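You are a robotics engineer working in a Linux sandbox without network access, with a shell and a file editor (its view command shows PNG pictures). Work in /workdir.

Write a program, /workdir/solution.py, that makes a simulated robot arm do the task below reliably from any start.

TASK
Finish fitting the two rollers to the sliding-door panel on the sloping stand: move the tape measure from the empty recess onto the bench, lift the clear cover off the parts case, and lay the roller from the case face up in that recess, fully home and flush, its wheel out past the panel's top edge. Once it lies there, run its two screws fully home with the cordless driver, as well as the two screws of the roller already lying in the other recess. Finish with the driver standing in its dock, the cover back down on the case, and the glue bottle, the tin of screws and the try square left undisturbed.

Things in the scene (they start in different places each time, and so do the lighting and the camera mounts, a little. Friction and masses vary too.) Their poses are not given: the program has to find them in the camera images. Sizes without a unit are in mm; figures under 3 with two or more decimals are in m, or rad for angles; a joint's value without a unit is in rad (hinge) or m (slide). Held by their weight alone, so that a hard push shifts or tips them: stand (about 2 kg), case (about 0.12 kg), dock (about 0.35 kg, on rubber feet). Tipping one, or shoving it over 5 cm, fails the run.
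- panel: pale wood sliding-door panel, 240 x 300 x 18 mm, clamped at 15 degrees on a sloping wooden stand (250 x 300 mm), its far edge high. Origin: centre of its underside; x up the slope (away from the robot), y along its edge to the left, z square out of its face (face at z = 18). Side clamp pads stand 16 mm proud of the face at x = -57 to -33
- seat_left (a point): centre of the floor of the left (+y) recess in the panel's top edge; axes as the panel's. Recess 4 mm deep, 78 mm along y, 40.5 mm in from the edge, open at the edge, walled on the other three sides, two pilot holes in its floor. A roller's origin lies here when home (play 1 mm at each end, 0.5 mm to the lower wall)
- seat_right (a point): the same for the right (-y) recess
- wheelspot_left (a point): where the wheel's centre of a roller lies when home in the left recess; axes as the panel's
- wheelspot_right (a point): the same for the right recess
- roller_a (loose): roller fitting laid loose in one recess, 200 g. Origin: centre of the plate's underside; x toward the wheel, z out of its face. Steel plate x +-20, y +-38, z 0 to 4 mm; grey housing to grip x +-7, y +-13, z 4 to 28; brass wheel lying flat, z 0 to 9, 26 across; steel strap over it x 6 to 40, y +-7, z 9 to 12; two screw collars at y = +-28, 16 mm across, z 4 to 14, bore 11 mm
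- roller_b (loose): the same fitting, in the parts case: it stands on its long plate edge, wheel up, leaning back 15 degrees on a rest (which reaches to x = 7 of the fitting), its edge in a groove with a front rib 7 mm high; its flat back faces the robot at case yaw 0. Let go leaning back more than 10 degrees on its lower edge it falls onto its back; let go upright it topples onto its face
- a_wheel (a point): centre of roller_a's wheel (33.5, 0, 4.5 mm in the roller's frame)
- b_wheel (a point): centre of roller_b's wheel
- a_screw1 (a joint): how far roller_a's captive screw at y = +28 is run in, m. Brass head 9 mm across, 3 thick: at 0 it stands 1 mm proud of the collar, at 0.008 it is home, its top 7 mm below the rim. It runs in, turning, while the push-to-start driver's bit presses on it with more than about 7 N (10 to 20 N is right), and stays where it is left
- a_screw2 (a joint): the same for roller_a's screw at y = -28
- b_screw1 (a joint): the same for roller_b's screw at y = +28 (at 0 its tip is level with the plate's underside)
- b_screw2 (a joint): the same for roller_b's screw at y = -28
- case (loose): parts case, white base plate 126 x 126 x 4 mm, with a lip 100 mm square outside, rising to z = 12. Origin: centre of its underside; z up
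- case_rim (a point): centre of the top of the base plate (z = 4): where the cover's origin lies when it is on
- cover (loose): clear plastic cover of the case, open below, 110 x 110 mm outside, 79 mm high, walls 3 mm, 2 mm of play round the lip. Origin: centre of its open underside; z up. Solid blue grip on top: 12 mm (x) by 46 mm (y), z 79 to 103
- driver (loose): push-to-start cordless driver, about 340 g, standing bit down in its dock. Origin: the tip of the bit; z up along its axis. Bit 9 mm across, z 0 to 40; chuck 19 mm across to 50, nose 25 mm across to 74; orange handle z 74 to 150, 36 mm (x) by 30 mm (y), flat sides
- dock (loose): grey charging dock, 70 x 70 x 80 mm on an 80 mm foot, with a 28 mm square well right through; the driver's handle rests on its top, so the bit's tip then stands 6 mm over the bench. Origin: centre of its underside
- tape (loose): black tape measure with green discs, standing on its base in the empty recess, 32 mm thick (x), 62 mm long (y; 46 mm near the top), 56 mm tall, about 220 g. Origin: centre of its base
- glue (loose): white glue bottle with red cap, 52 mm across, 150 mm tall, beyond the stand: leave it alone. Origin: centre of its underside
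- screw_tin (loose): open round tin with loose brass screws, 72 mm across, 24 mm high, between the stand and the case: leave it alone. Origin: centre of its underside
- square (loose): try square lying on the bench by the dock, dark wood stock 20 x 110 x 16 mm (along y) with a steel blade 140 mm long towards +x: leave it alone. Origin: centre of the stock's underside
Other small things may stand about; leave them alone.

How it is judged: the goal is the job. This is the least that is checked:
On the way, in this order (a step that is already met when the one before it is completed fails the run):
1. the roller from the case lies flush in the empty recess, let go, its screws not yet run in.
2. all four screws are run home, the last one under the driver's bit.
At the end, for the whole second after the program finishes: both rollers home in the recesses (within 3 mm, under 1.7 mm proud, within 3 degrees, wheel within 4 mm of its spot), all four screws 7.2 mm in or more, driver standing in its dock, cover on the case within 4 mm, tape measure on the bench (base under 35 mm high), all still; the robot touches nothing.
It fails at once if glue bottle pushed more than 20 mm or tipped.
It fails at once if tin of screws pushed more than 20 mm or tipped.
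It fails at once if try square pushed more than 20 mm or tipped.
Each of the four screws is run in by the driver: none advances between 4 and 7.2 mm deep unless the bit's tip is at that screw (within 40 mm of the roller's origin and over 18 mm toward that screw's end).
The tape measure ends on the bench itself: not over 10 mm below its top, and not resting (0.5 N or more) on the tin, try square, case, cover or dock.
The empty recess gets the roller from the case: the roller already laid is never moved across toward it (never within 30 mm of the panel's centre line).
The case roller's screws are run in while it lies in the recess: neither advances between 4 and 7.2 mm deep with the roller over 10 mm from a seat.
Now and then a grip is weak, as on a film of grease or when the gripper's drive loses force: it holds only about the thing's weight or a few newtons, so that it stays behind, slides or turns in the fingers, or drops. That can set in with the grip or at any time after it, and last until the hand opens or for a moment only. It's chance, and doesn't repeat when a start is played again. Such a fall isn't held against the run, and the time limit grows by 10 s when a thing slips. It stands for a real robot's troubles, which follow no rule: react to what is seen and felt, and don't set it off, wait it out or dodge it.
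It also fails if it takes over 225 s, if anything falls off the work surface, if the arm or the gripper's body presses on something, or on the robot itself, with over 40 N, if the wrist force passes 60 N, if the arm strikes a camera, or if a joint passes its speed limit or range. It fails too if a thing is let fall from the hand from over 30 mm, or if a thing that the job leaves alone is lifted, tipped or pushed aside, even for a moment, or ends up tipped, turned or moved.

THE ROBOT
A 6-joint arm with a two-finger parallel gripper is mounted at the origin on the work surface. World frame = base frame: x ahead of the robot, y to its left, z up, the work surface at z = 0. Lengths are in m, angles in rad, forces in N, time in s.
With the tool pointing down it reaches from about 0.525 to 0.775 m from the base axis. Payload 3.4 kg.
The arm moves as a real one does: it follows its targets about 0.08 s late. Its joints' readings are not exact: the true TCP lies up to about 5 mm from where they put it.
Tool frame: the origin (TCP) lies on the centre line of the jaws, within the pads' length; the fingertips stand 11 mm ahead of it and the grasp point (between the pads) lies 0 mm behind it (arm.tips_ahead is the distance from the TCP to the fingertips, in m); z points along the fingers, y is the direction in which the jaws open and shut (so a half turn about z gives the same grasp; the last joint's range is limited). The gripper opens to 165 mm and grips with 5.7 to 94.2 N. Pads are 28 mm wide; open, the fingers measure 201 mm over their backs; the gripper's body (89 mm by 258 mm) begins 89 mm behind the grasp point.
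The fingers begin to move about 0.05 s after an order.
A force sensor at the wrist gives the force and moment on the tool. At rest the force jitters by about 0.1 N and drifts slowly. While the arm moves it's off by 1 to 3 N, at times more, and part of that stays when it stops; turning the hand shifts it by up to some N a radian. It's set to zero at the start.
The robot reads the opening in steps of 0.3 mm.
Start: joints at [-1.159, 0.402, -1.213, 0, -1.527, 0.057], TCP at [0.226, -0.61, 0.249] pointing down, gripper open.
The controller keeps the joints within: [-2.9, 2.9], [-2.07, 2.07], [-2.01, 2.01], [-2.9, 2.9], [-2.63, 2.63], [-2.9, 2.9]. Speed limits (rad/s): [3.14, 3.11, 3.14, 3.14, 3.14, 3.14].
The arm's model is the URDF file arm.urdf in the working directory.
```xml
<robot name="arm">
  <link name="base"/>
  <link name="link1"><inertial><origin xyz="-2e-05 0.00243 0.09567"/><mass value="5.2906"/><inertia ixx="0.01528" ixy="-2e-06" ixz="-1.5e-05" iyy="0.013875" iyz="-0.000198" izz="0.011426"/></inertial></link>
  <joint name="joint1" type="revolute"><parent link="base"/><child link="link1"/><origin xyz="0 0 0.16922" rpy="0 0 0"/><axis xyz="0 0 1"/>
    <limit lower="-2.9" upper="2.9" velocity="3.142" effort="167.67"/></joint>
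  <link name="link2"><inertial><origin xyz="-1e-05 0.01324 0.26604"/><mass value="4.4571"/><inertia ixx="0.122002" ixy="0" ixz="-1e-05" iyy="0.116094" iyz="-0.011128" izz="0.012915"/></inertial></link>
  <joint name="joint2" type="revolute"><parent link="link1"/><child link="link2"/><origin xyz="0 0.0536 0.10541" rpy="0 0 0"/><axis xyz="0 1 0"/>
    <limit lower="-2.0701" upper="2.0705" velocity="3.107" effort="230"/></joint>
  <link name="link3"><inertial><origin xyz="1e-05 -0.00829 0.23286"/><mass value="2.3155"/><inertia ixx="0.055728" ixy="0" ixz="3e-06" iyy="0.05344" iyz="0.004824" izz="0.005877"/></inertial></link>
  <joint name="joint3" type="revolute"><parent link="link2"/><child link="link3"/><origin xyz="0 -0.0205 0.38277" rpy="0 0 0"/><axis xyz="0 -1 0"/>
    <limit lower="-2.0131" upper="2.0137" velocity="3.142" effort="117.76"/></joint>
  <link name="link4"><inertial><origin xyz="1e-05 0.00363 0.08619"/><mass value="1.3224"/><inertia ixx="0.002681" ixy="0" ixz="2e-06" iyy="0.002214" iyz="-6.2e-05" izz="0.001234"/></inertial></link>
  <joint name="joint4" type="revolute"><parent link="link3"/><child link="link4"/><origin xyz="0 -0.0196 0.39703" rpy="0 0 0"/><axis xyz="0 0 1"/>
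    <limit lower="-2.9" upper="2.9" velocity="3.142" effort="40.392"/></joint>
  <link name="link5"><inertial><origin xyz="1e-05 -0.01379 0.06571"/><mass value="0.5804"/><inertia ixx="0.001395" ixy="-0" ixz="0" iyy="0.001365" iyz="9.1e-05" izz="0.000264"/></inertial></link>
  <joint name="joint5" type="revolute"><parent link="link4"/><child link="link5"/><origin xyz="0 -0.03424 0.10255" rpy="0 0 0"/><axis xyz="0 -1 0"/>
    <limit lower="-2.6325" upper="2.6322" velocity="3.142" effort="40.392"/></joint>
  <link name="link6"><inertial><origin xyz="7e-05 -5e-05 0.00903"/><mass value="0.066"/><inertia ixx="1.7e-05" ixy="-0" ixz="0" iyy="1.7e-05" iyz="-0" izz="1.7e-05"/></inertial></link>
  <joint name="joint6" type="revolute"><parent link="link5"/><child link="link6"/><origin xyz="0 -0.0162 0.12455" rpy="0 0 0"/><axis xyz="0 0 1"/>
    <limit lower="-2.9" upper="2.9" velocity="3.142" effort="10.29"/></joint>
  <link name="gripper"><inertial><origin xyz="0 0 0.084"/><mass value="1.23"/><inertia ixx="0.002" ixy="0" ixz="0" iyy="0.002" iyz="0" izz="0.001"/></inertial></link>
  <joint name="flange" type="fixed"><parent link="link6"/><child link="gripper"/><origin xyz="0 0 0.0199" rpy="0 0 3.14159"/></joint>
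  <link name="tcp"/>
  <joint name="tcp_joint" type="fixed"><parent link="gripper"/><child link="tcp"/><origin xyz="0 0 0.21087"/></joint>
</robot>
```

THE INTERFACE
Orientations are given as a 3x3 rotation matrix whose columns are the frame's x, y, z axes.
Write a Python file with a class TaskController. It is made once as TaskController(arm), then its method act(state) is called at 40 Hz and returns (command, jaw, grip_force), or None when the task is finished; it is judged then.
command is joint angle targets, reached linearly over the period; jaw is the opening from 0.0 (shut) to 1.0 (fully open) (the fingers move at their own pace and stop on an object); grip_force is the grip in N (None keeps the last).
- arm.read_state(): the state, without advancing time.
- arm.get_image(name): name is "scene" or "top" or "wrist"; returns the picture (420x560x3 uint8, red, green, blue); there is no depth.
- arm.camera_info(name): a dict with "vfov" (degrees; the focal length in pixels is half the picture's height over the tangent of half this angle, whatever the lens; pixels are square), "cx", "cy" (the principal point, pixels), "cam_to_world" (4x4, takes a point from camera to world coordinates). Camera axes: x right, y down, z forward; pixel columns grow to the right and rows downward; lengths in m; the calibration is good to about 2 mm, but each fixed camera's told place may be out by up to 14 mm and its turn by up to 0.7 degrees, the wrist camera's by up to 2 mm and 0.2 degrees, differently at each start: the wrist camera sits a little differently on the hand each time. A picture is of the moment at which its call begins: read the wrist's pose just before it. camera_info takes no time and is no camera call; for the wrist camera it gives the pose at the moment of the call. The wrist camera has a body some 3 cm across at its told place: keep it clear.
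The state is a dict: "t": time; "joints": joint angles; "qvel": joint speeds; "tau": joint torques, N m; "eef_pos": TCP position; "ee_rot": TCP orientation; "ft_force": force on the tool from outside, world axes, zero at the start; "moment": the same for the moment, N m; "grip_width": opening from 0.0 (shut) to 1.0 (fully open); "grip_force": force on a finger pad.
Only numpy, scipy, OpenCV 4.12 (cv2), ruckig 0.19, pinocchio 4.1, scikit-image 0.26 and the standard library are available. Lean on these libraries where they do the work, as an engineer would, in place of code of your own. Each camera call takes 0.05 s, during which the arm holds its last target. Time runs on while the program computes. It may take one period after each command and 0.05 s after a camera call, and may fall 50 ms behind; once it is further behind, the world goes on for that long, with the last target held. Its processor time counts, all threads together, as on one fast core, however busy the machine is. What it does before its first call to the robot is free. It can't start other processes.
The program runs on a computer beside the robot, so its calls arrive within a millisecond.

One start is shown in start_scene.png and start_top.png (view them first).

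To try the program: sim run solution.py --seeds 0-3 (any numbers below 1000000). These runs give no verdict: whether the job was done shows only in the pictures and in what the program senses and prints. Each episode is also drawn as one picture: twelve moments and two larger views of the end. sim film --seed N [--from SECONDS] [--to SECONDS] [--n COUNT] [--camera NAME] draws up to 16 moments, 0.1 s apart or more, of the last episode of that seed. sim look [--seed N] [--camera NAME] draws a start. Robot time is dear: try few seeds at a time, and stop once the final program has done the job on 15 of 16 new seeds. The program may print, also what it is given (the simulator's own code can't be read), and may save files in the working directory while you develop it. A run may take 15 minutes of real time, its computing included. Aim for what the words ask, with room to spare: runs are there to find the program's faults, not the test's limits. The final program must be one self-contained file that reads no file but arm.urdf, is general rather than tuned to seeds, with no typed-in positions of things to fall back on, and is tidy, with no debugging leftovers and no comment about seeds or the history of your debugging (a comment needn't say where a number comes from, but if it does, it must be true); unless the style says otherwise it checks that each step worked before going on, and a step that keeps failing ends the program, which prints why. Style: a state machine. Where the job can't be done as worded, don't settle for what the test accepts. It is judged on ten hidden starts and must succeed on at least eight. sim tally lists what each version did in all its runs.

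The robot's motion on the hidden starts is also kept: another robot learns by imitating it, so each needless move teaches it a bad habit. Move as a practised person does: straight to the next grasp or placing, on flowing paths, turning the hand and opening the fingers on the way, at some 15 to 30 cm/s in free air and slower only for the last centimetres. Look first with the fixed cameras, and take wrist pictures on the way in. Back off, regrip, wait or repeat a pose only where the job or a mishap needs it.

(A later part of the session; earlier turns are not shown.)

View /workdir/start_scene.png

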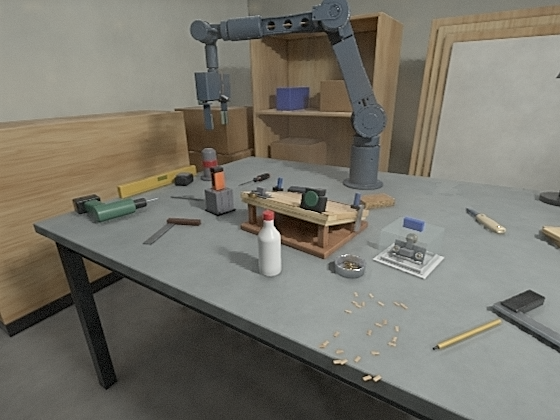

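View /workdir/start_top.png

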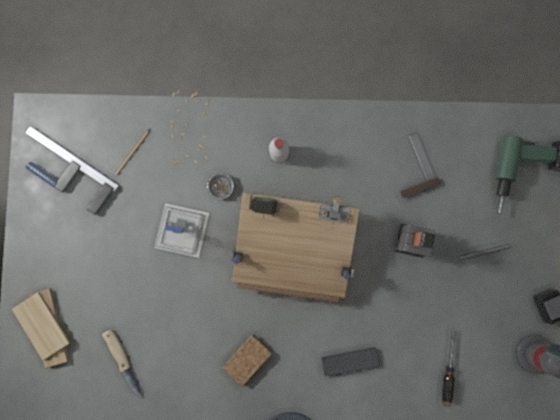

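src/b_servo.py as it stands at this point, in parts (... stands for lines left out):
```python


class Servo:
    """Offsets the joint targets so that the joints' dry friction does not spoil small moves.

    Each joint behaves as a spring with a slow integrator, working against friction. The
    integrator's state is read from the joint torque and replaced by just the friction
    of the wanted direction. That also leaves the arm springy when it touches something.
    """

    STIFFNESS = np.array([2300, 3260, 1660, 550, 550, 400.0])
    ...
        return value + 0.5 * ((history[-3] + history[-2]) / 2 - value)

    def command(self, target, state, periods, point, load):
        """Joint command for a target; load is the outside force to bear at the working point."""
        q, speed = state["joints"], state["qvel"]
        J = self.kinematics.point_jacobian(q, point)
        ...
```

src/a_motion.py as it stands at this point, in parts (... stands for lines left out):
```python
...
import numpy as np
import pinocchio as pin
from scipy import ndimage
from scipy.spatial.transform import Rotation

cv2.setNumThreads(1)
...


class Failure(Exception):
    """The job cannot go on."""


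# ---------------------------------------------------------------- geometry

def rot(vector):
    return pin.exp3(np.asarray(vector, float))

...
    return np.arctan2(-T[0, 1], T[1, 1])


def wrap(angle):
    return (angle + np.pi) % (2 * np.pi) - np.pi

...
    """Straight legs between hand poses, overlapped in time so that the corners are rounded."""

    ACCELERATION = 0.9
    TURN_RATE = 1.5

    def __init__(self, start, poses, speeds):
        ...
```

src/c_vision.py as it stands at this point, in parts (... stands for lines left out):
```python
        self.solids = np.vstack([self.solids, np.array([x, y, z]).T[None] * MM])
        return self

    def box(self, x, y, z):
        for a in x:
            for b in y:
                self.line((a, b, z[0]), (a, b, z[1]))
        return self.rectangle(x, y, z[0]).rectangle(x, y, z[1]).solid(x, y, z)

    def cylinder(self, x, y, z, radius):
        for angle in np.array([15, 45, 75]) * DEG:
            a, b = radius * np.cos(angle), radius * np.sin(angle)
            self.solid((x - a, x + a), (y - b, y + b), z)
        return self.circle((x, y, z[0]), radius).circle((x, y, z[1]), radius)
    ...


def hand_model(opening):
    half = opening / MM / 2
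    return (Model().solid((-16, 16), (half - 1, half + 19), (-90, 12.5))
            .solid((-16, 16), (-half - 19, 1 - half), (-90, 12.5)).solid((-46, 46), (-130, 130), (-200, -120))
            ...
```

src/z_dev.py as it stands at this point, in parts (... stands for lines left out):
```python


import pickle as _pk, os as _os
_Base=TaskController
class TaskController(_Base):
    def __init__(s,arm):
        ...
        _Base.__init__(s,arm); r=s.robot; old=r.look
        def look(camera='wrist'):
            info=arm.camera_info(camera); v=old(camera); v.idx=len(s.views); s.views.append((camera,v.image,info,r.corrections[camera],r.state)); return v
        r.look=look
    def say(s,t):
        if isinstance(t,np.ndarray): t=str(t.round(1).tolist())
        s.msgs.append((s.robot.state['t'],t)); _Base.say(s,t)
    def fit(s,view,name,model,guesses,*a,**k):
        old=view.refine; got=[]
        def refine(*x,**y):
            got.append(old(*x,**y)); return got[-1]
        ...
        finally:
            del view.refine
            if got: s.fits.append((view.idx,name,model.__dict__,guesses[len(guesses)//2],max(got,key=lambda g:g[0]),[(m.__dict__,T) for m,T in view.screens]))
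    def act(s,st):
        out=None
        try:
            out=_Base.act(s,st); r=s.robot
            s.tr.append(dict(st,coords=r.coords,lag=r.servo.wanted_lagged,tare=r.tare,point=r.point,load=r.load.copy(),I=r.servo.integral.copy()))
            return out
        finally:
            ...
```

```bash
cd /workdir; cat > src/b_servo.py <<'E'


class Servo:
    """Offsets the joint targets so that the joints' dry friction does not spoil small moves.

    Each joint behaves as a spring with an integrator, working against friction. The
    integrator's state is read from the joint torque and replaced by just the friction
    of the wanted direction. That also leaves the arm springy when it touches something.
    """

    STIFFNESS = np.array([2300, 3260, 1660, 550, 550, 400.0])       # N m / rad
    DAMPING = np.array([170, 240, 90, 14, 14, 4.0])                 # N m s / rad
    FRICTION = np.array([12.4, 17.6, 8.2, 3.15, 3.15, 0.68])        # N m
    INTEGRATOR_RATE = 4.0                                           # 1 / s
    GAIN = np.array([0.8, 0.7, 0.4, 0, 0, 0])
    DEAD_BAND = np.array([0.6, 0.6, 0.8, 2.5, 2.5, 1.5]) * 1e-3     # rad
    SLOW, CREEP = 0.06, 0.004                                       # rad / s

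    def __init__(self, kinematics, q):
        self.kinematics = kinematics
        self.wanted, self.sent = [q] * 3, [q] * 3
        self.wanted_lagged, self.sent_lagged = q.copy(), q.copy()
        self.integral, self.direction, self.wrist_error = np.zeros(6), np.zeros(6), np.zeros(3)

    def _catch_up(self, periods):
        """Pass the past targets through the arm's lag."""
        for held in range(min(periods, 12)):
            if held:
                self.wanted, self.sent = self.wanted[1:] + self.wanted[-1:], self.sent[1:] + self.sent[-1:]
            self.wanted_lagged = self.wanted_lagged / 2 + (self.wanted[0] + self.wanted[1]) / 4
            self.sent_lagged = self.sent_lagged / 2 + (self.sent[0] + self.sent[1]) / 4

    def command(self, target, state, periods, point, load):
        """Joint command for a target; load is the outside force to bear at the working point."""
        q, speed = state["joints"], state["qvel"]
        self._catch_up(periods)
        J = self.kinematics.point_jacobian(q, point)
        target_speed = (target - self.wanted[-1]) / PERIOD
        sent_speed = (self.sent[1] - self.sent_lagged) / 0.036
        torque = state["tau"] - self.kinematics.gravity(q) + J.T @ load - self.DAMPING * (0.7 * sent_speed - speed)
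        integral = np.clip(torque / self.STIFFNESS - (self.sent_lagged - q), -0.012, 0.012)
        slow = np.maximum(np.abs(speed), np.abs(target_speed)) < self.SLOW
        self.integral += np.where(slow, 0.5, 0.08) * (integral - self.integral)
        on_its_way = slow * self.INTEGRATOR_RATE * PERIOD * (np.sum(self.sent, 0) - np.sum(self.wanted, 0))

        # The wrist's joints stick in coarser steps than the arm's, which make up for them.
        self.wrist_error += 0.15 * (np.clip(self.wanted_lagged - q, -0.003, 0.003)[3:] - self.wrist_error)
        arm, wrist = J[:, :3], J[:, 3:]
        trim = np.r_[np.linalg.solve(arm.T @ arm + 0.01 * np.eye(3), arm.T @ wrist @ self.wrist_error), 0, 0, 0]

        error = self.wanted_lagged + trim - q
        self.direction = np.where(np.abs(target_speed) > self.CREEP, np.sign(target_speed),
                                  (self.direction + np.clip(error / self.DEAD_BAND, -1, 1)) / 2)
        command = (target + trim + self.direction * self.FRICTION / self.STIFFNESS - self.integral - on_its_way
                   + self.GAIN * np.clip(error, -0.002, 0.002))
        self.wanted, self.sent = self.wanted[1:] + [target], self.sent[1:] + [command]
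        return command
E
python3 - <<'E'
s=open('src/a_motion.py').read()
s=s.replace("from scipy.spatial.transform import Rotation","from scipy.spatial import ConvexHull")
s='''"""Fits a roller to a sliding-door panel and screws both of its rollers down.

The top camera finds things roughly. On the way in to each grasp or placing, an edge model
is fitted to a wrist picture, and the last millimetres are felt with the force sensor.
TaskController, at the end of the file, is the state machine.
"""

'''+s
s=s.replace('''    """The job cannot go on."""
''','''    """The job cannot go on."""


class Mishap(Exception):
    """A step went wrong in a way that may be put right."""
''')
s=s.replace('''def wrap(angle):''','''def turned(T, degrees):
    return [T @ turn(EZ, angle * DEG) for angle in degrees]


def at_height(T, z):
    return frame((T[0, 3], T[1, 3], z * MM), T[:3, :3])


def seen_from(reference, T):
    """Where a frame's origin lies in another frame, in mm."""
    return apply(inverse(reference), T[:3, 3]) / MM


def wrap(angle):''')
s=s.replace("TURN_RATE = 1.5","TURN_RATE = 1.9")
open('src/a_motion.py','w').write(s)
E
cat > src/d_things.py <<'E'


# ---------------------------------------------------------------- the things

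SLOPE = turn(EY, -15 * DEG)
STAND_HEIGHT = 116      # mm, to the top edge of the panel's face
SEAT_SPACING = 90       # mm, from the panel's centre line to a recess
ROLLER_IN_CASE = offset(2, 0, 24) @ turn(EZ, np.pi) @ turn(EY, -75 * DEG)
COVER_ON_CASE = offset(z=4)
DRIVER_IN_DOCK = offset(z=6)

# Boxes with rounded edges are modelled a little undersize, as they appear.
ROLLER = (Model().box((-20, 20), (-38, 38), (0, 4)).box((-7, 7), (-13, 13), (4, 28))
          .box((6, 40), (-7, 7), (9, 12)).cylinder(33.5, 0, (1, 8), 12.8)
          .cylinder(0, 28, (4, 14), 8).circle((0, 28, 15), 4.5)
          .cylinder(0, -28, (4, 14), 8).circle((0, -28, 15), 4.5))
PANEL = Model(5).rectangle((-240, 0), (-150, 150), 0)       # origin: middle of the face's top edge
PILOT_HOLES = Model(0.5).circle((0, 28, 0), 3.5).circle((0, -28, 0), 3.5)
RECESS = Model(3).rectangle((-20.5, 20), (-39, 39), 0).include(PILOT_HOLES)
TAPE = Model(3).box((-14.3, 14.3), (-30, 30), (0, 40)).box((-14.3, 14.3), (-21.5, 21.5), (40, 56))
CASE = Model(3).rectangle((-63, 63), (-63, 63), 4)
COVER_GRIP = Model().box((-5.5, 5.5), (-22.5, 22.5), (79.5, 102.5))
COVER = Model(8).wires((-55, 55), (-55, 55), (0, 79)).include(COVER_GRIP)
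DOCK = (Model(3).box((-35, 35), (-35, 35), (4, 80)).rectangle((-40, 40), (-40, 40), 4)
        .rectangle((-14, 14), (-14, 14), 80))
HANDLE = (Model(3).box((-17.5, 17.5), (-14.5, 14.5), (77, 150)).rectangle((-18.3, 18.3), (-15, 15), 136)
          .line((18.3, -8, 136), (18.3, -8, 90.5), (18.3, 8, 90.5), (18.3, 8, 136)))
DRIVER = (Model().line((0, 4, 3), (0, 4, 40)).line((0, -4, 3), (0, -4, 40))
          .cylinder(0, 0, (40, 50), 9.5).cylinder(0, 0, (51, 74), 12).include(HANDLE))
CLOSED_CASE = Model().include(CASE).include(COVER_GRIP, (0, 0, 4))
FULL_DOCK = Model().include(DOCK).include(HANDLE, (0, 0, 6))

FROM_ABOVE = frame(rotation=DOWN)
TAPE_GRASP = offset(z=34) @ FROM_ABOVE
COVER_GRASP = offset(z=94) @ FROM_ABOVE
DRIVER_GRASP = offset(z=102) @ FROM_ABOVE


def roller_grasp(lean):
    """The hand on the housing, leaning toward the wheel, the pads' corners just above the collars."""
    share = np.clip(lean / 30, -1, 1)
    rise = 14 * (1 - abs(share)) * np.sin(abs(lean) * DEG)
    return offset(1, 0, 16.5 + rise) @ turn(EY, lean * DEG) @ FROM_ABOVE @ offset(-14 * share, 0, -11)


def grasps_round(centre, width, leans):
    """(grasp, width) pairs with the jaws along a frame's y axis, leaning from its z axis."""
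    return [(T, width) for lean in leans for T in turned(centre @ turn(EY, lean * DEG) @ FROM_ABOVE, (0, 180))]


def set_down(model, T):
    """The pose T, raised or lowered until the model rests on z = 0."""
    return frame((0, 0, -apply(T, model.points)[:, 2].min())) @ T


class Thing:
    """Something the robot carries: what it is like, where it lies, and how it is held."""

    def __init__(self, name, model, centre, weight, force, grasps):
        self.name, self.model, self.weight, self.force, self.grasps = name, model, weight, force, grasps
        self.centre = np.array(centre) * MM
        self.rests = self._resting_poses()
        self.pose = None        # where it last lay
        self.held = None        # its pose in the hand

    def _resting_poses(self):
        """The ways it can lie on a level surface, its centre of mass over the origin."""
        rests = []
        for normal in ConvexHull(self.model.points).equations[:, :3]:
            if all(T[2, :3] @ normal > -0.98 for T in rests):
                rotation = pin.Quaternion.FromTwoVectors(normal, -EZ).matrix()
                T = set_down(self.model, frame(-rotation @ self.centre, rotation))
                points = apply(T, self.model.points) / MM
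                support = cv2.convexHull(points[points[:, 2] < 1.0, :2].astype(np.float32))
                if cv2.pointPolygonTest(support, (0, 0), True) > 0:
                    rests.append(T)
        return rests


def carried_things():
    quarter, leans, all_round = turn(EZ, 90 * DEG), range(-60, 61, 15), range(0, 360, 15)
    return (Thing("tape measure", TAPE, (0, 0, 26), 2.2, 50,
                  grasps_round(offset(z=26), 62, all_round) + grasps_round(offset(z=28) @ quarter, 32, all_round)),
            Thing("cover", COVER, (0, 0, 52), 1.0, 50,
                  grasps_round(offset(z=99), 46, leans) + grasps_round(offset(z=99) @ quarter, 12, leans)),
            Thing("roller", ROLLER, (5, 0, 8), 2.0, 90,
                  [(T, 26) for lean in range(-15, 76, 15) for T in turned(roller_grasp(lean), (0, 180))]
                  + [(T @ offset(z=-3), width) for T, width in grasps_round(offset(5, 0, 3), 76, all_round)]),
            Thing("driver", DRIVER, (0, 0, 100), 3.3, 90,
                  [(T @ offset(z=-7), width) for T, width in
                   grasps_round(offset(z=105), 30, leans) + grasps_round(offset(z=105) @ quarter, 36, leans)]))


# ---------------------------------------------------------------- finding things

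def fit(view, name, model, guesses, reach, spread, least=0.35):
    """The pose of a model that lies within reach (mm) of one of the guesses."""
    share, T = view.refine(model, view.search(model, guesses, reach * MM)[0][1], spread)
    if share < least:
        raise Mishap(f"the {name} is not seen where it should be")
    return T


def mount_error(view, hand, opening):
    """The correction to the wrist camera's told pose that puts the open fingers where they are seen."""
    outline = Model().line((44.5, -15, -132.7), (44.5, 35, -132.7))
    for side in (-1, 1):
        pad, back = side * opening / 2, side * (opening / 2 + 18.2)
        outline.line((13, pad + side, 11), (13, pad + 7 * side, 11)).line((-12.6, pad, 0), (-12.6, pad, -35))
        outline.line((14, back - 7 * side, 11), (14, back, 11), (14, back, -20))
    view.screens = []
    share, seen = view.refine(outline, hand, (1.5, 1.5, 1.5, 0.1, 0.1, 0.1), (12, 8, 5, 3, 2, 2))
    return inverse(view.pose) @ hand @ inverse(seen) @ view.pose if share > 0.4 else np.eye(4)


def tints(top):
    """Red, green and blue shares of each pixel; the bench, and all beyond reach, is neutral."""
    angles = np.linspace(-90, 90, 19) * DEG
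    rim = top.project(0.85 * np.c_[np.cos(angles), np.sin(angles), 0 * angles])
    near = cv2.fillPoly(np.zeros(top.image.shape[:2], np.uint8), [rim.astype(np.int32)], 1) > 0
    balanced = top.smooth / np.median(top.smooth[::8, ::8][near[::8, ::8]], axis=0) + 0.05
    balanced[~near] = 1
    return cv2.split(balanced / cv2.transform(balanced, np.ones((1, 3)))[..., None])


def blobs(mask, least):
    """The pixels of each patch of the mask, largest first."""
    _, labels, stats, _ = cv2.connectedComponentsWithStats(mask.astype(np.uint8))
    return [np.argwhere(labels[y:y + h, x:x + w] == k)[:, ::-1] + (x, y)
            for k in np.argsort(-stats[:, 4]) for x, y, w, h, area in [stats[k]] if k and area >= least]


def silhouette(view, points):
    hull = cv2.convexHull(view.project(points).astype(np.int32))
    return cv2.fillConvexPoly(np.zeros(view.image.shape[:2], np.uint8), hull, 1)


def find_panel(top, wood):
    patches = blobs(wood, 4000)
    if not patches:
        raise Failure("the panel is not in the top picture")
    middle = offset(z=STAND_HEIGHT - 120 * np.sin(15 * DEG))
    centre, _, angle = cv2.minAreaRect(top.onto_plane(patches[0], middle)[:, :2].astype(np.float32))
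    yaws = (angle + 45) % 90 - 45 + np.array([-2, 0, 2])
    guesses = [T @ SLOPE @ offset(120) for T in turned(frame((*centre, 0)) @ middle, yaws)]
    return top.refine(PANEL, top.search(PANEL, guesses, 0.02)[0][1], (10, 10, 2, 0, 0, 2))[1]


def find_by_colour(top, name, mask, height, model):
    """The upright thing that fits best under one of the coloured patches, seen at a height (mm)."""
    found = []
    for patch in [patch for patch in blobs(mask, 15) if len(patch) < 250][:8]:
        spot = top.onto_plane(patch.mean(0), offset(z=height)) * [1, 1, 0]
        found += top.search(model, turned(frame(spot), range(-32, 33, 8)), 0.015)[:1]
    if not found:
        raise Failure(f"the {name} is not in the top picture")
    return top.refine(model, max(found, key=lambda item: item[0])[1], (10, 10, 0, 0, 0, 5), (2, 2, 2))[1]


def find_fixtures(top):
    """Rough poses of the panel, the case and the dock."""
    red, green, blue = tints(top)
    panel = find_panel(top, red - blue > 0.08)
    aside = silhouette(top, apply(panel, PANEL.points * [1.15, 1.05, 1])) == 0
    return (panel, find_by_colour(top, "case", aside & (blue - red > 0.1), 95, CLOSED_CASE),
            find_by_colour(top, "driver", aside & (red - green > 0.06) & (green > blue), 120, FULL_DOCK))


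def new_outlines(before, after, accounted_for):
    """The pixels round which most edges have appeared since an earlier picture, strongest first."""
    old, new = (cv2.morphologyEx(np.log(view.smooth + 20), cv2.MORPH_GRADIENT, np.ones((3, 3))).max(2)
                for view in (before, after))
    fresh = np.clip(new - old - 0.08, 0, 0.3)
    for points in accounted_for:
        fresh[cv2.dilate(silhouette(after, points), np.ones((7, 7))) > 0] = 0
    fresh = cv2.GaussianBlur(fresh, (0, 0), 9)
    peaks = np.argwhere((fresh == cv2.dilate(fresh, np.ones((31, 31)))) & (fresh > 0.003))
    return sorted((peak[::-1] for peak in peaks), key=lambda pixel: -fresh[pixel[1], pixel[0]])


def find_fallen(view, thing, surface):
    """(share of edges matched, pose) of a thing lying any way up near the origin of a surface."""
    guesses = [T @ rest for T in turned(surface, range(0, 360, 12)) for rest in thing.rests]
    found = []
    for _, T in view.search(thing.model, guesses, 0.05)[:10]:
        T = frame(apply(T, thing.centre)) @ frame(rotation=T[:3, :3]) @ frame(-thing.centre)
        share, T = view.refine(thing.model, T, (3, 3, 3, 4, 4, 4), (8, 6, 4, 3, 2, 2))
        found.append((view.search(thing.model, [T], 0)[0][0], share, T))
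    return max(found, key=lambda item: item[0])[1:]


class Bench:
    """A map of how high things stand on the bench."""

    CELL = 0.005
    CORNER = np.array([0.0, -0.85])
    CLUTTER_HEIGHT = 0.03

    def __init__(self, top, panel):
        cells = np.stack(np.mgrid[:190, :340], -1)
        self.places = np.dstack([self.CORNER + self.CELL * cells, np.zeros(cells.shape[:2])])
        plan = cv2.remap(top.smooth, top.project(self.places).astype(np.float32), None, cv2.INTER_LINEAR)
        contrast = cv2.morphologyEx(np.log(plan + 10), cv2.MORPH_GRADIENT, np.ones((3, 3))).max(2)
        outlines = cv2.morphologyEx((contrast > 0.17).astype(np.uint8), cv2.MORPH_CLOSE, np.ones((9, 9)))
        self.clutter = (outlines > 0) | (plan.max(2) == 0)
        self.layers = {}
        self.put("stand", panel @ offset(-120), 122, 152, 1)
        face = (panel[:3, 3] - self.places) @ panel[:3, 2] / panel[2, 2]
        self.layers["stand"] = np.where(self.layers["stand"] > 0, face, 0)
        self.put("left clamp", panel @ offset(-175, 145), 20, 18, 130)
        self.put("right clamp", panel @ offset(-175, -145), 20, 18, 130)
        red, green, _ = tints(top)
        for cap in blobs(red - green > 0.14, 15)[:1]:
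            self.put("glue bottle", frame(top.onto_plane(cap.mean(0), offset(z=145))), 28, 28, 150)

    def put(self, name, T, half_x, half_y, height):
        local = apply(inverse(frame(T[:3, 3]) @ turn(EZ, yaw_of(T))), self.places) / MM
        self.layers[name] = height * MM * ((np.abs(local[..., 0]) < half_x) & (np.abs(local[..., 1]) < half_y))

    def heights(self, without):
        return np.max([layer for name, layer in self.layers.items() if name != without], 0)

    def clearance(self, heights, hand, opening):
        """The least height of the hand, with its fingers and camera, over what stands beneath it."""
        points = [(x, side * (opening / 2 + y), z)
                  for x in (-14, 14) for side in (-1, 1) for y in (0, 18) for z in (11, -30)]
        points += [(x, y, -82) for x in (-50, 0, 50) for y in range(-140, 141, 20)] + [(105, 10, -170)]
        points = apply(hand, np.array(points) * MM)
        under = ndimage.map_coordinates(heights, ((points[:, :2] - self.CORNER) / self.CELL).T, order=0)
        return (points[:, 2] - under).min()

    def free_spots(self, name, near, radius):
        """Places within reach that have room (mm) for a thing, those near a pose first."""
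        taken = self.clutter | (self.heights(without=name) > 0)
        room = ndimage.distance_transform_edt(~taken) * self.CELL - radius * MM
        reach = np.linalg.norm(self.places, axis=2)
        usable = (room > 0) & (reach > 0.5) & (reach < 0.75)
        places = self.places[usable]
        cost = np.linalg.norm(places[:, :2] - near[:2, 3], axis=1) + 4 * np.maximum(0.015 - room[usable], 0)
        return (frame(place) for place in places[np.argsort(cost)])
E
python3 - <<'E'
s=open('src/c_vision.py').read()
s=s.replace('''    def box(self, x, y, z):
        for a''','''    def wires(self, x, y, z):
        for a''').replace('''.rectangle(x, y, z[1]).solid(x, y, z)
''','''.rectangle(x, y, z[1])

    def box(self, x, y, z):
        return self.wires(x, y, z).solid(x, y, z)
''').replace("half = opening / MM / 2","half = opening / 2")
open('src/c_vision.py','w').write(s)
s=open('src/d_things.py').read()
s=s.replace("        T = frame(apply(T, thing.centre)) @ frame(rotation=T[:3, :3]) @ frame(-thing.centre)\n","        T = surface @ set_down(thing.model, inverse(surface) @ T)\n")
open('src/d_things.py','w').write(s)
E
cat > src/e_robot.py <<'E'


# ---------------------------------------------------------------- the robot's basic actions

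class Robot:
    """Moves, grips and looks. Actions are generators that yield once per control period."""

    FAST = 0.28

    def __init__(self, arm, kinematics):
        self.arm, self.kinematics = arm, kinematics
        self.state = arm.read_state()
        self.q = np.array(self.state["joints"])
        self.coords = to_coords(kinematics.forward(self.q))
        self.servo = Servo(kinematics, self.q)
        self.last_command = self.state["t"]
        self.jaw, self.grip_force = 1.0, 40.0
        self.wrenches, self.tare = [np.zeros(6)] * 5, np.zeros(6)
        self.load = np.zeros(3)         # the contact force that the arm is to bear without giving way
        self.holding, self.held_width = None, 0.0
        self.way_out = []               # (pose, speed) legs that the next move begins with
        self.corrections = {"wrist": np.eye(4), "top": np.eye(4)}

    def sense(self, state):
        self.state = state
        self.wrenches = self.wrenches[1:] + [np.r_[state["ft_force"], state["moment"]]]

    def command(self):
        state = self.arm.read_state()
        periods = max(1, round((state["t"] - self.last_command) / PERIOD))
        self.last_command = state["t"]
        point, weight = (self.holding.held[:3, 3], self.holding.weight) if self.holding else (np.zeros(3), 0)
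        return self.servo.command(self.q, state, periods, point, self.load - weight * EZ), self.jaw, self.grip_force

    @property
    def hand(self):
        return frame(self.state["eef_pos"], self.state["ee_rot"])

    @property
    def target(self):
        return from_coords(self.coords)

    @property
    def width(self):
        return self.state["grip_width"] * JAW_SPAN / MM

    @property
    def wrench(self):
        return (self.wrenches[-1] + self.wrenches[-2]) / 2 - self.tare

    def push_along(self, direction):
        return -self.wrench[:3] @ direction

    def zero_force(self):
        self.tare = np.median(self.wrenches, 0)

    def open_to(self, width):
        self.jaw = min(1.0, width * MM / JAW_SPAN)

    def look(self, camera="wrist"):
        self.state = self.arm.read_state()
        info = self.arm.camera_info(camera)
        view = View(self.arm.get_image(camera), info, self.corrections[camera])
        view.screens.append((hand_model(self.width), self.hand))
        return view

    def wait(self, seconds):
        for _ in range(round(seconds / PERIOD)):
            yield from self.step(self.coords)

    def step(self, coords):
        q = self.kinematics.solve(from_coords(coords), self.q)
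        if q is None:
            raise Mishap(f"the hand cannot reach {np.round(coords[:3], 3)}")
        self.q, self.coords = q, coords
        yield
        if self.holding and self.width < self.held_width - 8:
            thing, self.holding = self.holding, None
            raise Mishap(f"the {thing.name} slipped out of the fingers")

    def move(self, *poses, speeds=(), until=None):
        """Go through the poses, the last legs at the given speeds; True if stopped by until()."""
        legs = self.way_out + list(zip(poses, [self.FAST] * (len(poses) - len(speeds)) + list(speeds)))
        self.way_out = []
        path = Path(self.coords, *zip(*legs))
        t, pace = 0.0, 1.0
        while t < path.duration:
            t += pace * PERIOD
            before = self.q
            yield from self.step(path.at(t))
            pace = min(1.0, 1.1 * pace, pace * JOINT_SPEED * PERIOD / (np.abs(self.q - before).max() + 1e-9))
            if until and until():
                return True
            if t > 0.4 and np.linalg.norm(self.wrenches[-1][:3]) > 30:
                yield from self.move(from_coords(path.at(t - 0.25)), until=lambda: False)
                raise Mishap("the hand ran into something")
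        return False

    def touch(self, goal, direction, force, early=6, late=5, speed=0.015, via=()):
        """Approach a goal along a direction, feeling from early mm before it to late mm past it.

        Returns how far short of the goal (mm) the force was met, or None if it was not.
        """
        def gap():
            return (goal[:3, 3] - self.state["eef_pos"]) @ direction / MM

        def felt():
            return self.push_along(direction) > force + (4 if gap() > early else 0)

        self.zero_force()
        legs = [(T, 0.18) for T in via]
        if via or gap() > early + 2:
            legs.append((frame(-early * MM * direction) @ goal, 0.08))
        poses, speeds = zip(*legs, (frame(late * MM * direction) @ goal, speed))
        if not (yield from self.move(*poses, speeds=speeds, until=felt)):
            return None
        short = gap()
        overrun = max((self.coords[:3] - self.state["eef_pos"]) @ direction, 0)
        for _ in range(2):
            yield from self.step(self.coords - np.r_[overrun / 2 * direction, 0, 0, 0])
        return short

    def take(self, thing, grasp, width, above, speed=0.12):
        """Come down onto a thing by way of a pose above it, and close on its width (mm)."""
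        self.zero_force()
        goal = thing.pose @ grasp
        if (yield from self.move(above, goal, speeds=[speed], until=lambda: self.push_along(-EZ) > 10)):
            raise Mishap(f"the fingers met something on the way to the {thing.name}")
        yield from self.wait(0.075)
        self.jaw, self.grip_force = 0.0, 15.0
        widths = []
        while len(widths) < 6 or (widths[-3] - widths[-1] > 0.2 and len(widths) < 80):
            yield
            widths.append(self.width)
        self.grip_force = thing.force
        yield from self.wait(0.125)
        if abs(self.width - width) > 4:
            raise Mishap(f"the fingers closed to {self.width:.0f} mm on the {thing.name}, not {width} mm")
        thing.held = inverse(grasp)
        self.holding, self.held_width = thing, width

    def release(self, spare=16):
        opening = self.width + spare
        self.holding = None
        self.open_to(opening)
        for _ in range(40):
            yield
            if self.width > min(opening - spare / 3, 160):
                return
        raise Failure("the fingers do not open")
E
cat > src/f_task.py <<'E'


# ---------------------------------------------------------------- the job

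class TaskController:
    """A state machine: each state is a generator that returns the next state."""

    TRIES = 4

    def __init__(self, arm):
        self.tape, self.cover, self.roller, self.driver = carried_things()
        self.kinematics = Kinematics()
        self.robot = Robot(arm, self.kinematics)
        self.home = self.robot.target
        self.top = self.bench = self.panel = self.case = self.dock = None
        self.side = 0               # of the recess that is to get the roller: 1 left, -1 right
        self.laid = {}              # side: pose of the roller in that recess
        self.spots = {}             # thing: its place on the bench
        self.screws = [(side, y) for side in (1, -1) for y in (28, -28)]
        self.head_level = None      # where the bit first met the screw now being driven, mm
        self.busy_with = None
        self.setbacks = {}
        self.machine = self.run()

    def act(self, state):
        self.robot.sense(state)
        try:
            next(self.machine)
        except StopIteration:
            return None
        return self.robot.command()

    def run(self):
        state = self.survey
        try:
            while state:
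                self.say(state.__name__)
                try:
                    state = yield from state()
                except Mishap as mishap:
                    self.note_setback(state.__name__, mishap)
                    state = self.recover
            self.say("the job is done")
        except Failure as failure:
            self.say(f"giving up: {failure}")

    def say(self, text):
        print(f"{self.robot.state['t']:6.1f} s  {text}")

    def note_setback(self, step, reason):
        self.say(f"  {reason}")
        self.setbacks[step] = self.setbacks.get(step, 0) + 1
        if self.setbacks[step] > self.TRIES or self.busy_with is None:
            raise Failure(f"{step} did not work: {reason}")
        return self.setbacks[step]

    # ------------------------------------------------------------ shared steps

    def seat(self, side):
        return self.panel @ offset(-20, side * SEAT_SPACING, -4)

    def choose_spot(self, thing, near, radius, grasp):
        heights = self.bench.heights(without=thing.name)
        for spot in self.bench.free_spots(thing.name, near, radius):
            for T in turned(spot @ turn(EZ, yaw_of(self.case)), (0, 30, 60)):
                if self.bench.clearance(heights, T @ grasp, 80) > 0.012 and self.kinematics.margin(T @ grasp) > 0.15:
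                    return T
        raise Failure(f"there is no free place on the bench for the {thing.name}")

    def see_in_hand(self, view, thing, spread):
        """Measure how a thing lies between the fingers, where it may have slid or turned."""
        hand = self.robot.hand
        share, T = view.refine(thing.model, view.search(thing.model, [hand @ thing.held], 2 * MM)[0][1], spread)
        if share < 0.5:
            guesses = [hand @ offset(z=slide) @ turn(EY, angle * DEG) @ thing.held
                       for angle in range(-64, 65, 4) for slide in (-12, 0, 12, 24)]
            fits = [view.refine(thing.model, guess, (4, 0.5, 4, 0.2, 4, 0.2))
                    for _, guess in view.search(thing.model, guesses, 10 * MM)[:6]]
            share, T = max([(share + 0.05, T)] + fits, key=lambda item: item[0])
        if share < 0.3:
            raise Mishap(f"the {thing.name} is not seen between the fingers")
        thing.held = inverse(hand) @ T
        view.screens.append((thing.model, T))

    def put_on_bench(self, thing, spot, height):
        """Carry a thing over at a height (mm, of the hand), lower it until it stands, and let go."""
        robot, goal = self.robot, spot @ inverse(thing.held)
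        yield from robot.move(at_height(goal, height), offset(z=22) @ goal)
        if (yield from robot.touch(goal, -EZ, 3, early=5, late=8, speed=0.02)) is None:
            raise Mishap(f"the {thing.name} did not meet the bench")
        thing.pose = at_height(robot.hand @ thing.held, spot[2, 3] / MM)
        yield from robot.release()
        robot.way_out = [(goal @ offset(z=-35), robot.FAST), (at_height(goal @ offset(z=-35), 150), robot.FAST)]

    # ------------------------------------------------------------ states: clearing the way

    def survey(self):
        robot = self.robot
        top = self.top = robot.look("top")
        self.panel, case, dock = find_fixtures(top)
        self.side = min((1, -1), key=lambda side: cv2.getRectSubPix(
            top.smooth, (15, 7), top.project(apply(self.seat(side), 0.04 * EZ))).mean())
        robot.corrections["wrist"] = mount_error(robot.look(), robot.hand, robot.width)
        robot.open_to(90)
        rough = at_height(self.panel, STAND_HEIGHT)
        yield from robot.move(rough @ offset(-40, 25 * self.side, 150) @ FROM_ABOVE)

        view = robot.look()
        half_fitted = Model().include(PANEL).include(ROLLER, (-20, -self.side * SEAT_SPACING, -4))
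        self.panel = fit(view, "panel", half_fitted, turned(rough, (-1, 0, 1)), 40, (5, 5, 5, 0.2, 0.2, 2))
        self.laid[-self.side] = fit(view, "laid roller", ROLLER, [self.seat(-self.side)], 6, (3, 3, 0, 0, 0, 2))
        self.tape.pose = fit(view, "tape measure", TAPE, turned(self.seat(self.side), (-6, -3, 0, 3, 6)), 15,
                             (3, 3, 0, 0, 0, 2), least=0.25)

        # The panel, seen by both cameras, shows how far out the top camera's told pose is.
        shift = frame((self.panel[:3, 3] - rough[:3, 3]) * [1, 1, 0])
        robot.corrections["top"] = inverse(top.pose) @ shift @ top.pose
        top.pose, self.case, self.dock = shift @ top.pose, shift @ case, shift @ dock
        self.cover.pose, self.driver.pose = self.case @ COVER_ON_CASE, self.dock @ DRIVER_IN_DOCK
        self.roller.pose = self.case @ ROLLER_IN_CASE

        self.bench = Bench(top, self.panel)
        self.bench.put("dock", self.dock, 40, 40, 80)
        self.bench.put("driver", self.dock, 20, 20, 156)
        self.bench.put("case", self.case, 65, 65, 107)
        self.bench.put("the hand's room", self.case @ offset(105), 55, 125, 1)
        self.spots[self.cover] = self.choose_spot(self.cover, self.case @ offset(y=100), 82, COVER_GRASP)
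        self.bench.put("cover", self.spots[self.cover], 56, 56, 103)
        self.spots[self.tape] = self.choose_spot(self.tape, self.case @ offset(-100, -100), 55, TAPE_GRASP)
        self.bench.put("tape measure", self.spots[self.tape], 20, 35, 56)
        return self.take_tape

    def take_tape(self):
        self.busy_with = self.tape
        grasp = self.tape.pose @ TAPE_GRASP
        self.robot.open_to(90)
        yield from self.robot.take(self.tape, TAPE_GRASP, 62, grasp @ offset(z=-55))
        self.robot.way_out = [(grasp @ offset(z=-60), 0.2)]
        return self.park_tape

    def park_tape(self):
        yield from self.put_on_bench(self.tape, self.spots[self.tape], 195)
        return self.uncover_case

    def uncover_case(self):
        robot, cover = self.robot, self.cover
        self.busy_with = cover
        robot.open_to(75)
        yield from robot.move(self.case @ offset(-15, 0, 165) @ FROM_ABOVE)
        view = robot.look()
        self.case = fit(view, "case", CLOSED_CASE, turned(self.case, (-2, 0, 2)), 25, (5, 5, 3, 0, 0, 2))
        self.case = view.refine(CASE, self.case, (5, 5, 3, 0, 0, 2))[1]
        cover.pose = fit(view, "cover", COVER_GRIP, [self.case @ COVER_ON_CASE], 4, (2, 2, 0, 0, 0, 1))
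        self.roller.pose = self.case @ ROLLER_IN_CASE
        grasp = cover.pose @ COVER_GRASP
        yield from robot.take(cover, COVER_GRASP, 46, offset(z=35) @ grasp)
        self.bench.put("case", self.case, 52, 52, 12)
        robot.way_out = [(offset(z=15) @ grasp, 0.1), (offset(z=110) @ grasp, robot.FAST)]
        return self.park_cover

    def park_cover(self):
        yield from self.put_on_bench(self.cover, self.spots[self.cover], 200)
        return self.take_roller if self.screws else self.fetch_cover

    # ------------------------------------------------------------ states: the roller

    def take_roller(self):
        """One grip, leaning on the housing, serves both the case and the recess."""
        robot, roller = self.robot, self.roller
        self.busy_with = roller
        ends = offset(10, 0, 80) @ roller.pose, self.seat(self.side)
        grasp = max((roller_grasp(lean) for lean in range(39, 58, 3)),
                    key=lambda grasp: min(self.kinematics.margin(T @ grasp) for T in ends))
        robot.open_to(62)
        yield from robot.move(offset(z=35) @ ends[0] @ grasp, ends[0] @ grasp)
        view = robot.look()
        robot.open_to(44)
        case = fit(view, "case", CASE, [self.case], 10, (5, 5, 3, 0, 0, 2))
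        roller.pose = fit(view, "roller", ROLLER, [case @ ROLLER_IN_CASE], 8, (0.5, 3, 3, 1, 1, 0))
        goal = roller.pose @ grasp
        yield from robot.take(roller, grasp, 26, offset(8, 0, 30) @ goal, speed=0.08)
        robot.way_out = [(offset(z=15) @ goal, 0.08), (offset(-20, 0, 150) @ goal, robot.FAST)]
        return self.seat_roller

    def seat_roller(self):
        """Lay the roller in a little up the slope, then slide it down to the lower wall."""
        robot, roller, seat = self.robot, self.roller, self.seat(self.side)

        def hand_for(x, y, z):
            return seat @ offset(x, y, z) @ inverse(roller.held)

        yield from robot.move(hand_for(0, 0, 55), hand_for(2.5, 0, 24), speeds=[0.12])
        for _ in range(3):
            yield from robot.wait(0.1)
            view = robot.look()
            self.see_in_hand(view, roller, (1, 0.5, 1, 0.2, 2, 0.2))
            if (robot.hand @ roller.held)[:3, 2] @ seat[:3, 2] > np.cos(6 * DEG):
                break
            self.say("  the roller has turned in the fingers")
            if not -30 < np.arctan2(roller.held[2, 0], roller.held[2, 2]) % (2 * np.pi) / DEG - 180 < 60 \
                    or self.kinematics.margin(hand_for(2.5, 0, 0)) < 0.15:
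                return self.lay_roller_down
            yield from robot.move(hand_for(2.5, 0, 30))
        seat = fit(view, "recess", RECESS, [seat], 6, (2, 3, 2, 0.2, 0.1, 0.2))
        up_slope, _, normal = seat[:3, :3].T

        aside = 0.0
        for attempt in range(5):
            proud = yield from robot.touch(hand_for(2.5, aside, 0), -normal, 2.5, early=7, late=4, speed=0.012)
            if proud is None or proud < 2.2:
                break
            self.say(f"  the roller stands {proud:.1f} mm proud")
            twist = robot.wrench[3:] @ robot.hand[:3, 2]
            aside = np.sign(twist) if attempt == 0 else -np.sign(aside) * (1 + attempt // 2)
            robot.way_out = [(frame(2.5 * MM * normal) @ robot.target, 0.05), (hand_for(2.5, aside, 7), 0.05)]
            yield from robot.move()
        else:
            raise Mishap("the roller does not go into the recess")
        if proud is not None:
            yield from robot.move(frame(0.6 * MM * normal) @ robot.target)
            yield from robot.wait(0.1)
            wall = yield from robot.touch(frame(-3 * MM * up_slope) @ robot.target, -up_slope, 2.5, late=2.5, speed=0.007)
            self.say(f"DEV floor {proud:.1f} wall {wall}")
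        yield from robot.release()
        roller.pose = seat
        robot.way_out = [(frame(40 * MM * normal) @ robot.target, 0.2)]
        return self.check_roller

    def check_roller(self):
        robot = self.robot
        robot.open_to(60)
        yield from robot.move(self.seat(self.side) @ offset(-25, -45, 125) @ FROM_ABOVE)
        view = robot.look()
        self.panel = view.refine(PANEL, self.panel, (1, 2, 0, 0, 0, 0.5))[1]
        seat = self.seat(self.side)
        pose = fit(view, "roller", ROLLER, turned(seat, (-4, 0, 4)), 10, (3, 3, 1, 1, 1, 2), least=0.45)
        x, y, _ = seen_from(seat, pose)
        askew = np.abs(pin.log3(seat[:3, :3].T @ pose[:3, :3])).max() / DEG
        self.say(f"  the roller lies {x:.1f}, {y:.1f} mm and {askew:.1f} degrees from its seat")
        if not -3 < x < 2 or abs(y) > 2.5 or askew > 2.5:
            raise Mishap("the roller is not home")
        self.roller.pose = self.laid[self.side] = seat @ offset(x, y)
        return self.take_driver

    # ------------------------------------------------------------ states: the screws

    def take_driver(self):
        robot, driver = self.robot, self.driver
        self.busy_with = driver
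        robot.open_to(60)
        yield from robot.move(driver.pose @ offset(-10, 0, 200) @ FROM_ABOVE)
        view = robot.look()
        in_dock = inverse(self.dock) @ driver.pose
        view.screens.append((HANDLE, driver.pose))
        self.dock = fit(view, "dock", DOCK, turned(self.dock, range(-6, 7, 3)), 15, (5, 5, 2, 0, 0, 3))
        view.screens.pop()
        driver.pose = fit(view, "driver", HANDLE, turned(self.dock @ in_dock, range(-12, 13, 4)), 5,
                          (2, 2, 0, 0, 0, 3))
        grasp = driver.pose @ DRIVER_GRASP
        yield from robot.take(driver, DRIVER_GRASP, 30, offset(z=70) @ grasp, speed=0.15)
        robot.way_out = [(offset(z=30) @ grasp, 0.12), (offset(z=170) @ grasp, robot.FAST)]
        return self.drive_screw

    def drive_screw(self):
        robot, driver = self.robot, self.driver
        side, y = self.screws[0]
        yield from robot.move(self.laid[side] @ offset(-4, y, 38) @ inverse(driver.held))
        yield from robot.wait(0.05)
        view = robot.look()
        self.see_in_hand(view, driver, (1.5, 0, 1, 0, 0.3, 0))
        driver.held[1, 3] = 0
        if np.linalg.norm(seen_from(inverse(DRIVER_GRASP), driver.held)) > 7:
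            self.note_setback("holding the driver", "the driver has moved in the fingers")
            return self.dock_driver
        self.laid[side] = fit(view, "roller", ROLLER, [self.laid[side]], 5, (3, 3, 0, 0, 0, 1))
        step = f"screw {5 - len(self.screws)}"
        nudge = ((0, 0), (1, 0), (-1, 0), (0, 1), (0, -1))[self.setbacks.get(step, 0)]
        head = self.laid[side] @ offset(0, y, 15) @ offset(*nudge)
        met, stopped = yield from self.press_screw(head)
        robot.way_out = [(head @ offset(z=23) @ inverse(driver.held), 0.1)]
        if stopped is None:
            self.note_setback("holding the driver", "the driver slides in the fingers")
            self.head_level = met if self.head_level is None else self.head_level
            return self.dock_driver
        needed = 6.5 if self.head_level is None else 5.5
        self.head_level = met if self.head_level is None else self.head_level
        travel = stopped - self.head_level
        self.say(f"DEV met {met:.1f} stop {stopped:.1f} F {(robot.wrench[:3] @ head[:3, :3]).round(1)} held {seen_from(inverse(DRIVER_GRASP), driver.held).round(1)}")
        if travel < needed:
            self.note_setback(step, f"{step} stopped after {travel:.1f} mm")
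            return self.drive_screw
        self.say(f"  {step} ran {travel:.1f} mm to its stop")
        self.screws.pop(0)
        self.head_level = None
        return self.drive_screw if self.screws else self.dock_driver

    def press_screw(self, head):
        """Feed the bit onto a screw; returns the depths (mm) at which it met it and came to a firm stop."""
        robot, inward = self.robot, -head[:3, 2]
        robot.zero_force()
        yield from robot.move(head @ offset(z=4) @ inverse(self.driver.held), speeds=[0.07],
                              until=lambda: robot.push_along(inward) > 6)
        met, depths, pushes = None, [], []
        try:
            while len(depths) < 240:
                depths.append(-seen_from(head, robot.hand @ self.driver.held)[2])
                pushes.append(robot.push_along(inward))
                if met is None and pushes[-1] > 4:
                    met = depths[max(len(depths) - 2, 0)]
                if len(depths) > 10 and min(pushes[-10:]) > 12 and depths[-1] - depths[-10] < 0.15:
                    return met, depths[-1]
                if depths[-1] > (13 if met is None else met + 10.5):
                    break
                robot.load += 0.12 * (-pushes[-1] * (met is not None) * inward - robot.load)
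                feed = np.clip(0.7 * (16 - pushes[-1]), -2, 10) * MM
                yield from robot.step(robot.coords + np.r_[inward * feed * PERIOD, 0, 0, 0])
            return met, None
        finally:
            robot.load = np.zeros(3)

    def dock_driver(self):
        robot, driver = self.robot, self.driver
        upright = turn(EZ, yaw_of(driver.pose) - yaw_of(self.dock))

        def hand_for(height):
            return self.dock @ DRIVER_IN_DOCK @ offset(z=height) @ upright @ inverse(driver.held)

        yield from robot.move(hand_for(155), hand_for(100))
        view = robot.look()
        self.see_in_hand(view, driver, (1.5, 0, 1, 0, 0.5, 0))
        self.dock = fit(view, "dock", DOCK, [self.dock], 8, (3, 3, 0, 0, 0, 2))
        for x, y in ((0, 0), (2, 0), (-2, 0), (0, 2), (0, -2)):
            goal = offset(x, y) @ hand_for(0)
            short = yield from robot.touch(goal, -EZ, 4, early=4, late=15, speed=0.02, via=[offset(z=42) @ goal])
            if short is None or short < 15:
                break
            self.say(f"  the driver catches {short:.0f} mm above its rest")
            yield from robot.move(offset(z=8) @ robot.target)
        else:
            raise Mishap("the driver does not go into the dock")
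        self.say(f"DEV dock {short}")
        driver.pose = self.dock @ DRIVER_IN_DOCK @ upright
        yield from robot.release(24)
        clear = robot.target @ offset(z=-70)
        robot.way_out = [(clear, robot.FAST), (at_height(clear, 205), robot.FAST)]
        return self.take_driver if self.screws else self.fetch_cover

    # ------------------------------------------------------------ states: closing the case

    def fetch_cover(self):
        robot, cover = self.robot, self.cover
        self.busy_with = cover
        robot.open_to(75)
        yield from robot.move(cover.pose @ offset(-10, 0, 170) @ FROM_ABOVE)
        cover.pose = fit(robot.look(), "cover", COVER_GRIP, [cover.pose], 10, (2, 2, 0, 0, 0, 2))
        grasp = cover.pose @ COVER_GRASP
        yield from robot.take(cover, COVER_GRASP, 46, offset(z=35) @ grasp)
        robot.way_out = [(offset(z=85) @ grasp, robot.FAST)]
        return self.close_case

    def close_case(self):
        robot, cover = self.robot, self.cover
        yield from robot.move(self.case @ offset(z=75) @ COVER_GRASP)
        self.case = fit(robot.look(), "case", CASE, turned(self.case, (-3, 0, 3)), 8, (5, 5, 0, 0, 0, 2))
        goal = self.case @ COVER_ON_CASE @ COVER_GRASP
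        proud = yield from robot.touch(goal, -EZ, 3, early=11, speed=0.02, via=[offset(z=35) @ goal])
        cover.pose = self.case @ COVER_ON_CASE
        yield from robot.release(24)
        yield from robot.move(goal @ offset(-10, 0, -65))
        view = robot.look()
        self.case = fit(view, "case", CASE, [self.case], 6, (5, 5, 0, 0, 0, 2))
        x, y, _ = seen_from(self.case, fit(view, "cover", COVER_GRIP, [cover.pose], 15, (3, 3, 0, 0, 0, 3)))
        self.say(f"  the cover lies {x:.1f}, {y:.1f} mm from the case's centre")
        self.say(f"DEV {proud}")
        if max(abs(x), abs(y)) > 3 or (proud is not None and proud > 4.5):
            raise Mishap("the cover is not down on the case")

    # ------------------------------------------------------------ states: after a mishap

    def recover(self):
        """Get clear; go on with a thing that is still in the hand, or else look for it."""
        robot, thing = self.robot, self.busy_with
        robot.way_out = []
        if not robot.holding:
            robot.open_to(max(robot.width, robot.held_width) + 12)
            yield from robot.wait(0.2)
        back = offset(z=25) @ robot.target
        back[:2, 3] *= 0.99
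        robot.way_out = [(back, 0.1)]
        if robot.holding:
            robot.way_out.append((at_height(back, max(back[2, 3] / MM, 200)), robot.FAST))
            return {self.tape: self.park_tape, self.cover: self.park_cover,
                    self.roller: self.lay_roller_down, self.driver: self.dock_driver}[thing]
        robot.way_out.append((from_coords(np.r_[back[:2, 3], 0.25, 0, 0, robot.coords[5]]), robot.FAST))
        return self.find_thing

    def surface_under(self, pixel):
        """The panel's face, the case's floor or the bench, where a top picture shows a fallen thing."""
        x, y, _ = apply(inverse(self.panel), self.top.onto_plane(pixel, self.panel @ offset(z=15))) / MM
        if -240 < x < 10 and abs(y) < 150:
            return self.panel @ offset(x, y)
        spot = at_height(frame(self.top.onto_plane(pixel, offset(z=25))), self.case[2, 3] / MM)
        return spot @ offset(z=8) if np.abs(seen_from(self.case, spot)).max() < 60 else spot

    def find_thing(self):
        """With the arm back where it started, the top picture differs only by what has moved."""
        robot, thing = self.robot, self.busy_with
        yield from robot.move(self.home)
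        robot.open_to(150)
        others = [apply(other.pose, other.model.points)
                  for other in (self.tape, self.cover, self.roller, self.driver) if other is not thing]
        surfaces = [self.surface_under(pixel) for pixel in new_outlines(self.top, robot.look("top"), others)[:3]]
        raise Failure("todo")
E
python3 - <<'E'
s=open('src/z_dev.py').read()
a=s.index("    def fit(s,view");b=s.index("    def act(s,st)")
s=s[:a]+s[b:]
s=s.replace("        r.look=look\n",'''        r.look=look
        def refine(v,model,T,*a,**k):
            out=_refine(v,model,T,*a,**k); name=next((n for n,m in globals().items() if m is model),'other')
            s.fits.append((v.idx,name,model.__dict__,T,out,[(m.__dict__,T) for m,T in v.screens])); return out
        View.refine=refine
''').replace("_Base=TaskController","_Base=TaskController; _refine=View.refine").replace("tare=r.tare,point=r.point","tare=r.tare[:3],point=r.holding.held[:3,3].copy() if r.holding else np.zeros(3)")
open('src/z_dev.py','w').write(s)
E
sh mk.sh; time sim run dev.py --seeds 1-4
```

```text
seed 1: ran (31.07 s)
  peaks (forces smoothed over 0.04 s; joint_speed as a share of its limit): {'wrist_N': 9.93, 'joint_speed': 0.68}
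  printed:
    key 504470
       0.0 s  survey
       2.9 s  take_tape
       4.5 s  park_tape
       8.0 s  uncover_case
      10.6 s  park_cover
      13.3 s  take_roller
      17.3 s  seat_roller
      22.4 s  DEV floor -0.1 wall -0.3331166113277452
      22.6 s  check_roller
      24.0 s    the roller lies -0.8, 0.5 mm and 1.1 degrees from its seat
      24.0 s  take_driver
      26.6 s  drive_screw
      27.1 s    the driver slipped out of the fingers
      27.1 s  recover
      27.4 s  find_thing
      29.7 s  giving up: todo
seed 2: ran (23.13 s, 0.08 s of it while the program computed)
  peaks (forces smoothed over 0.04 s; joint_speed as a share of its limit): {'wrist_N': 6.78, 'joint_speed': 0.7}
  printed:
    key 522913
       0.0 s  survey
       2.8 s  take_tape
       4.4 s  park_tape
       7.5 s  uncover_case
      10.1 s  park_cover
      12.6 s  take_roller
      16.5 s  seat_roller
      16.8 s    the roller slipped out of the fingers
      16.8 s  recover
      17.0 s  find_thing
      21.8 s  giving up: todo
seed 3: ran (55.28 s)
  peaks (forces smoothed over 0.04 s; joint_speed as a share of its limit): {'wrist_N': 20.93, 'joint_speed': 0.66}
  printed:
    key 535012
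       0.0 s  survey
       2.6 s  take_tape
       4.2 s  park_tape
       7.5 s  uncover_case
      10.1 s  park_cover
      12.6 s  take_roller
      16.5 s  seat_roller
      21.9 s  DEV floor -0.6 wall -0.8751564195729196
      22.1 s  check_roller
      23.4 s    the roller lies -0.6, -0.8 mm and 0.7 degrees from its seat
      23.4 s  take_driver
      25.9 s  drive_screw
      31.4 s  DEV met 4.0 stop 10.7 F [-1.4 -1.2 22.3] held [0.3 0.  1.4]
      31.4 s    screw 1 ran 6.7 mm to its stop
      31.4 s  drive_screw
      35.1 s  DEV met 2.2 stop 9.2 F [-0.7  3.2 23.6] held [0.1 0.  2.4]
      35.1 s    screw 2 ran 7.0 mm to its stop
      35.1 s  drive_screw
      39.0 s  DEV met -0.0 stop 8.4 F [-1.5  2.5 24.1] held [0.1 0.  2.9]
      39.0 s    screw 3 ran 8.4 mm to its stop
      39.0 s  drive_screw
      42.6 s  DEV met -0.8 stop 7.6 F [-0.6  2.6 22.4] held [0.  0.  3.2]
      42.6 s    screw 4 ran 8.3 mm to its stop
      42.6 s  dock_driver
      45.3 s  DEV dock 3.6158876094413843
      45.5 s  fetch_cover
      50.7 s  close_case
      53.9 s    the cover lies 0.1, -0.5 mm from the case's centre
      53.9 s  DEV 1.8268318990454084
      53.9 s  the job is done
seed 4: ran (55.48 s, 0.11 s of it while the program computed)
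  peaks (forces smoothed over 0.04 s; joint_speed as a share of its limit): {'wrist_N': 20.0, 'joint_speed': 0.67}
  printed:
    key 507167
       0.0 s  survey
       3.0 s  take_tape
       4.7 s  park_tape
       7.5 s  uncover_case
      10.2 s  park_cover
      12.9 s  take_roller
      16.9 s  seat_roller
      22.1 s  DEV floor -0.2 wall 0.9900973593522253
      22.3 s  check_roller
      23.6 s    the roller lies -1.0, -0.6 mm and 0.3 degrees from its seat
      23.6 s  take_driver
      26.6 s  drive_screw
      32.1 s  DEV met 0.1 stop 8.4 F [ 0.6 -5.  23. ] held [0.5 0.  0.8]
      32.1 s    screw 1 ran 8.3 mm to its stop
      32.1 s  drive_screw
      35.7 s  DEV met -0.2 stop 8.0 F [ 2.1 -4.2 19. ] held [0.5 0.  1.1]
      35.7 s    screw 2 ran 8.2 mm to its stop
      35.7 s  drive_screw
      39.6 s  DEV met 0.4 stop 7.4 F [ 1.  -0.3 21.8] held [0.8 0.  1.5]
      39.6 s    screw 3 ran 7.0 mm to its stop
      39.6 s  drive_screw
      43.1 s  DEV met 0.5 stop 7.3 F [ 0.5  0.2 21.8] held [0.8 0.  1.5]
      43.1 s    screw 4 ran 6.8 mm to its stop
      43.1 s  dock_driver
      45.8 s  DEV dock 1.9459256856669132
      46.0 s  fetch_cover
      51.1 s  close_case
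      54.1 s    the cover lies -0.7, 0.3 mm from the case's centre
      54.1 s  DEV 4.025049476465953
      54.1 s  the job is done
seed 1 drawn, picture: /workdir/pics/film_35_1.png
seed 2 drawn, picture: /workdir/pics/film_35_2.png
seed 3 drawn, picture: /workdir/pics/film_35_3.png
seed 4 drawn, picture: /workdir/pics/film_35_4.png
4 run

real	5m14.568s
user	0m0.099s
sys	0m0.022s
```

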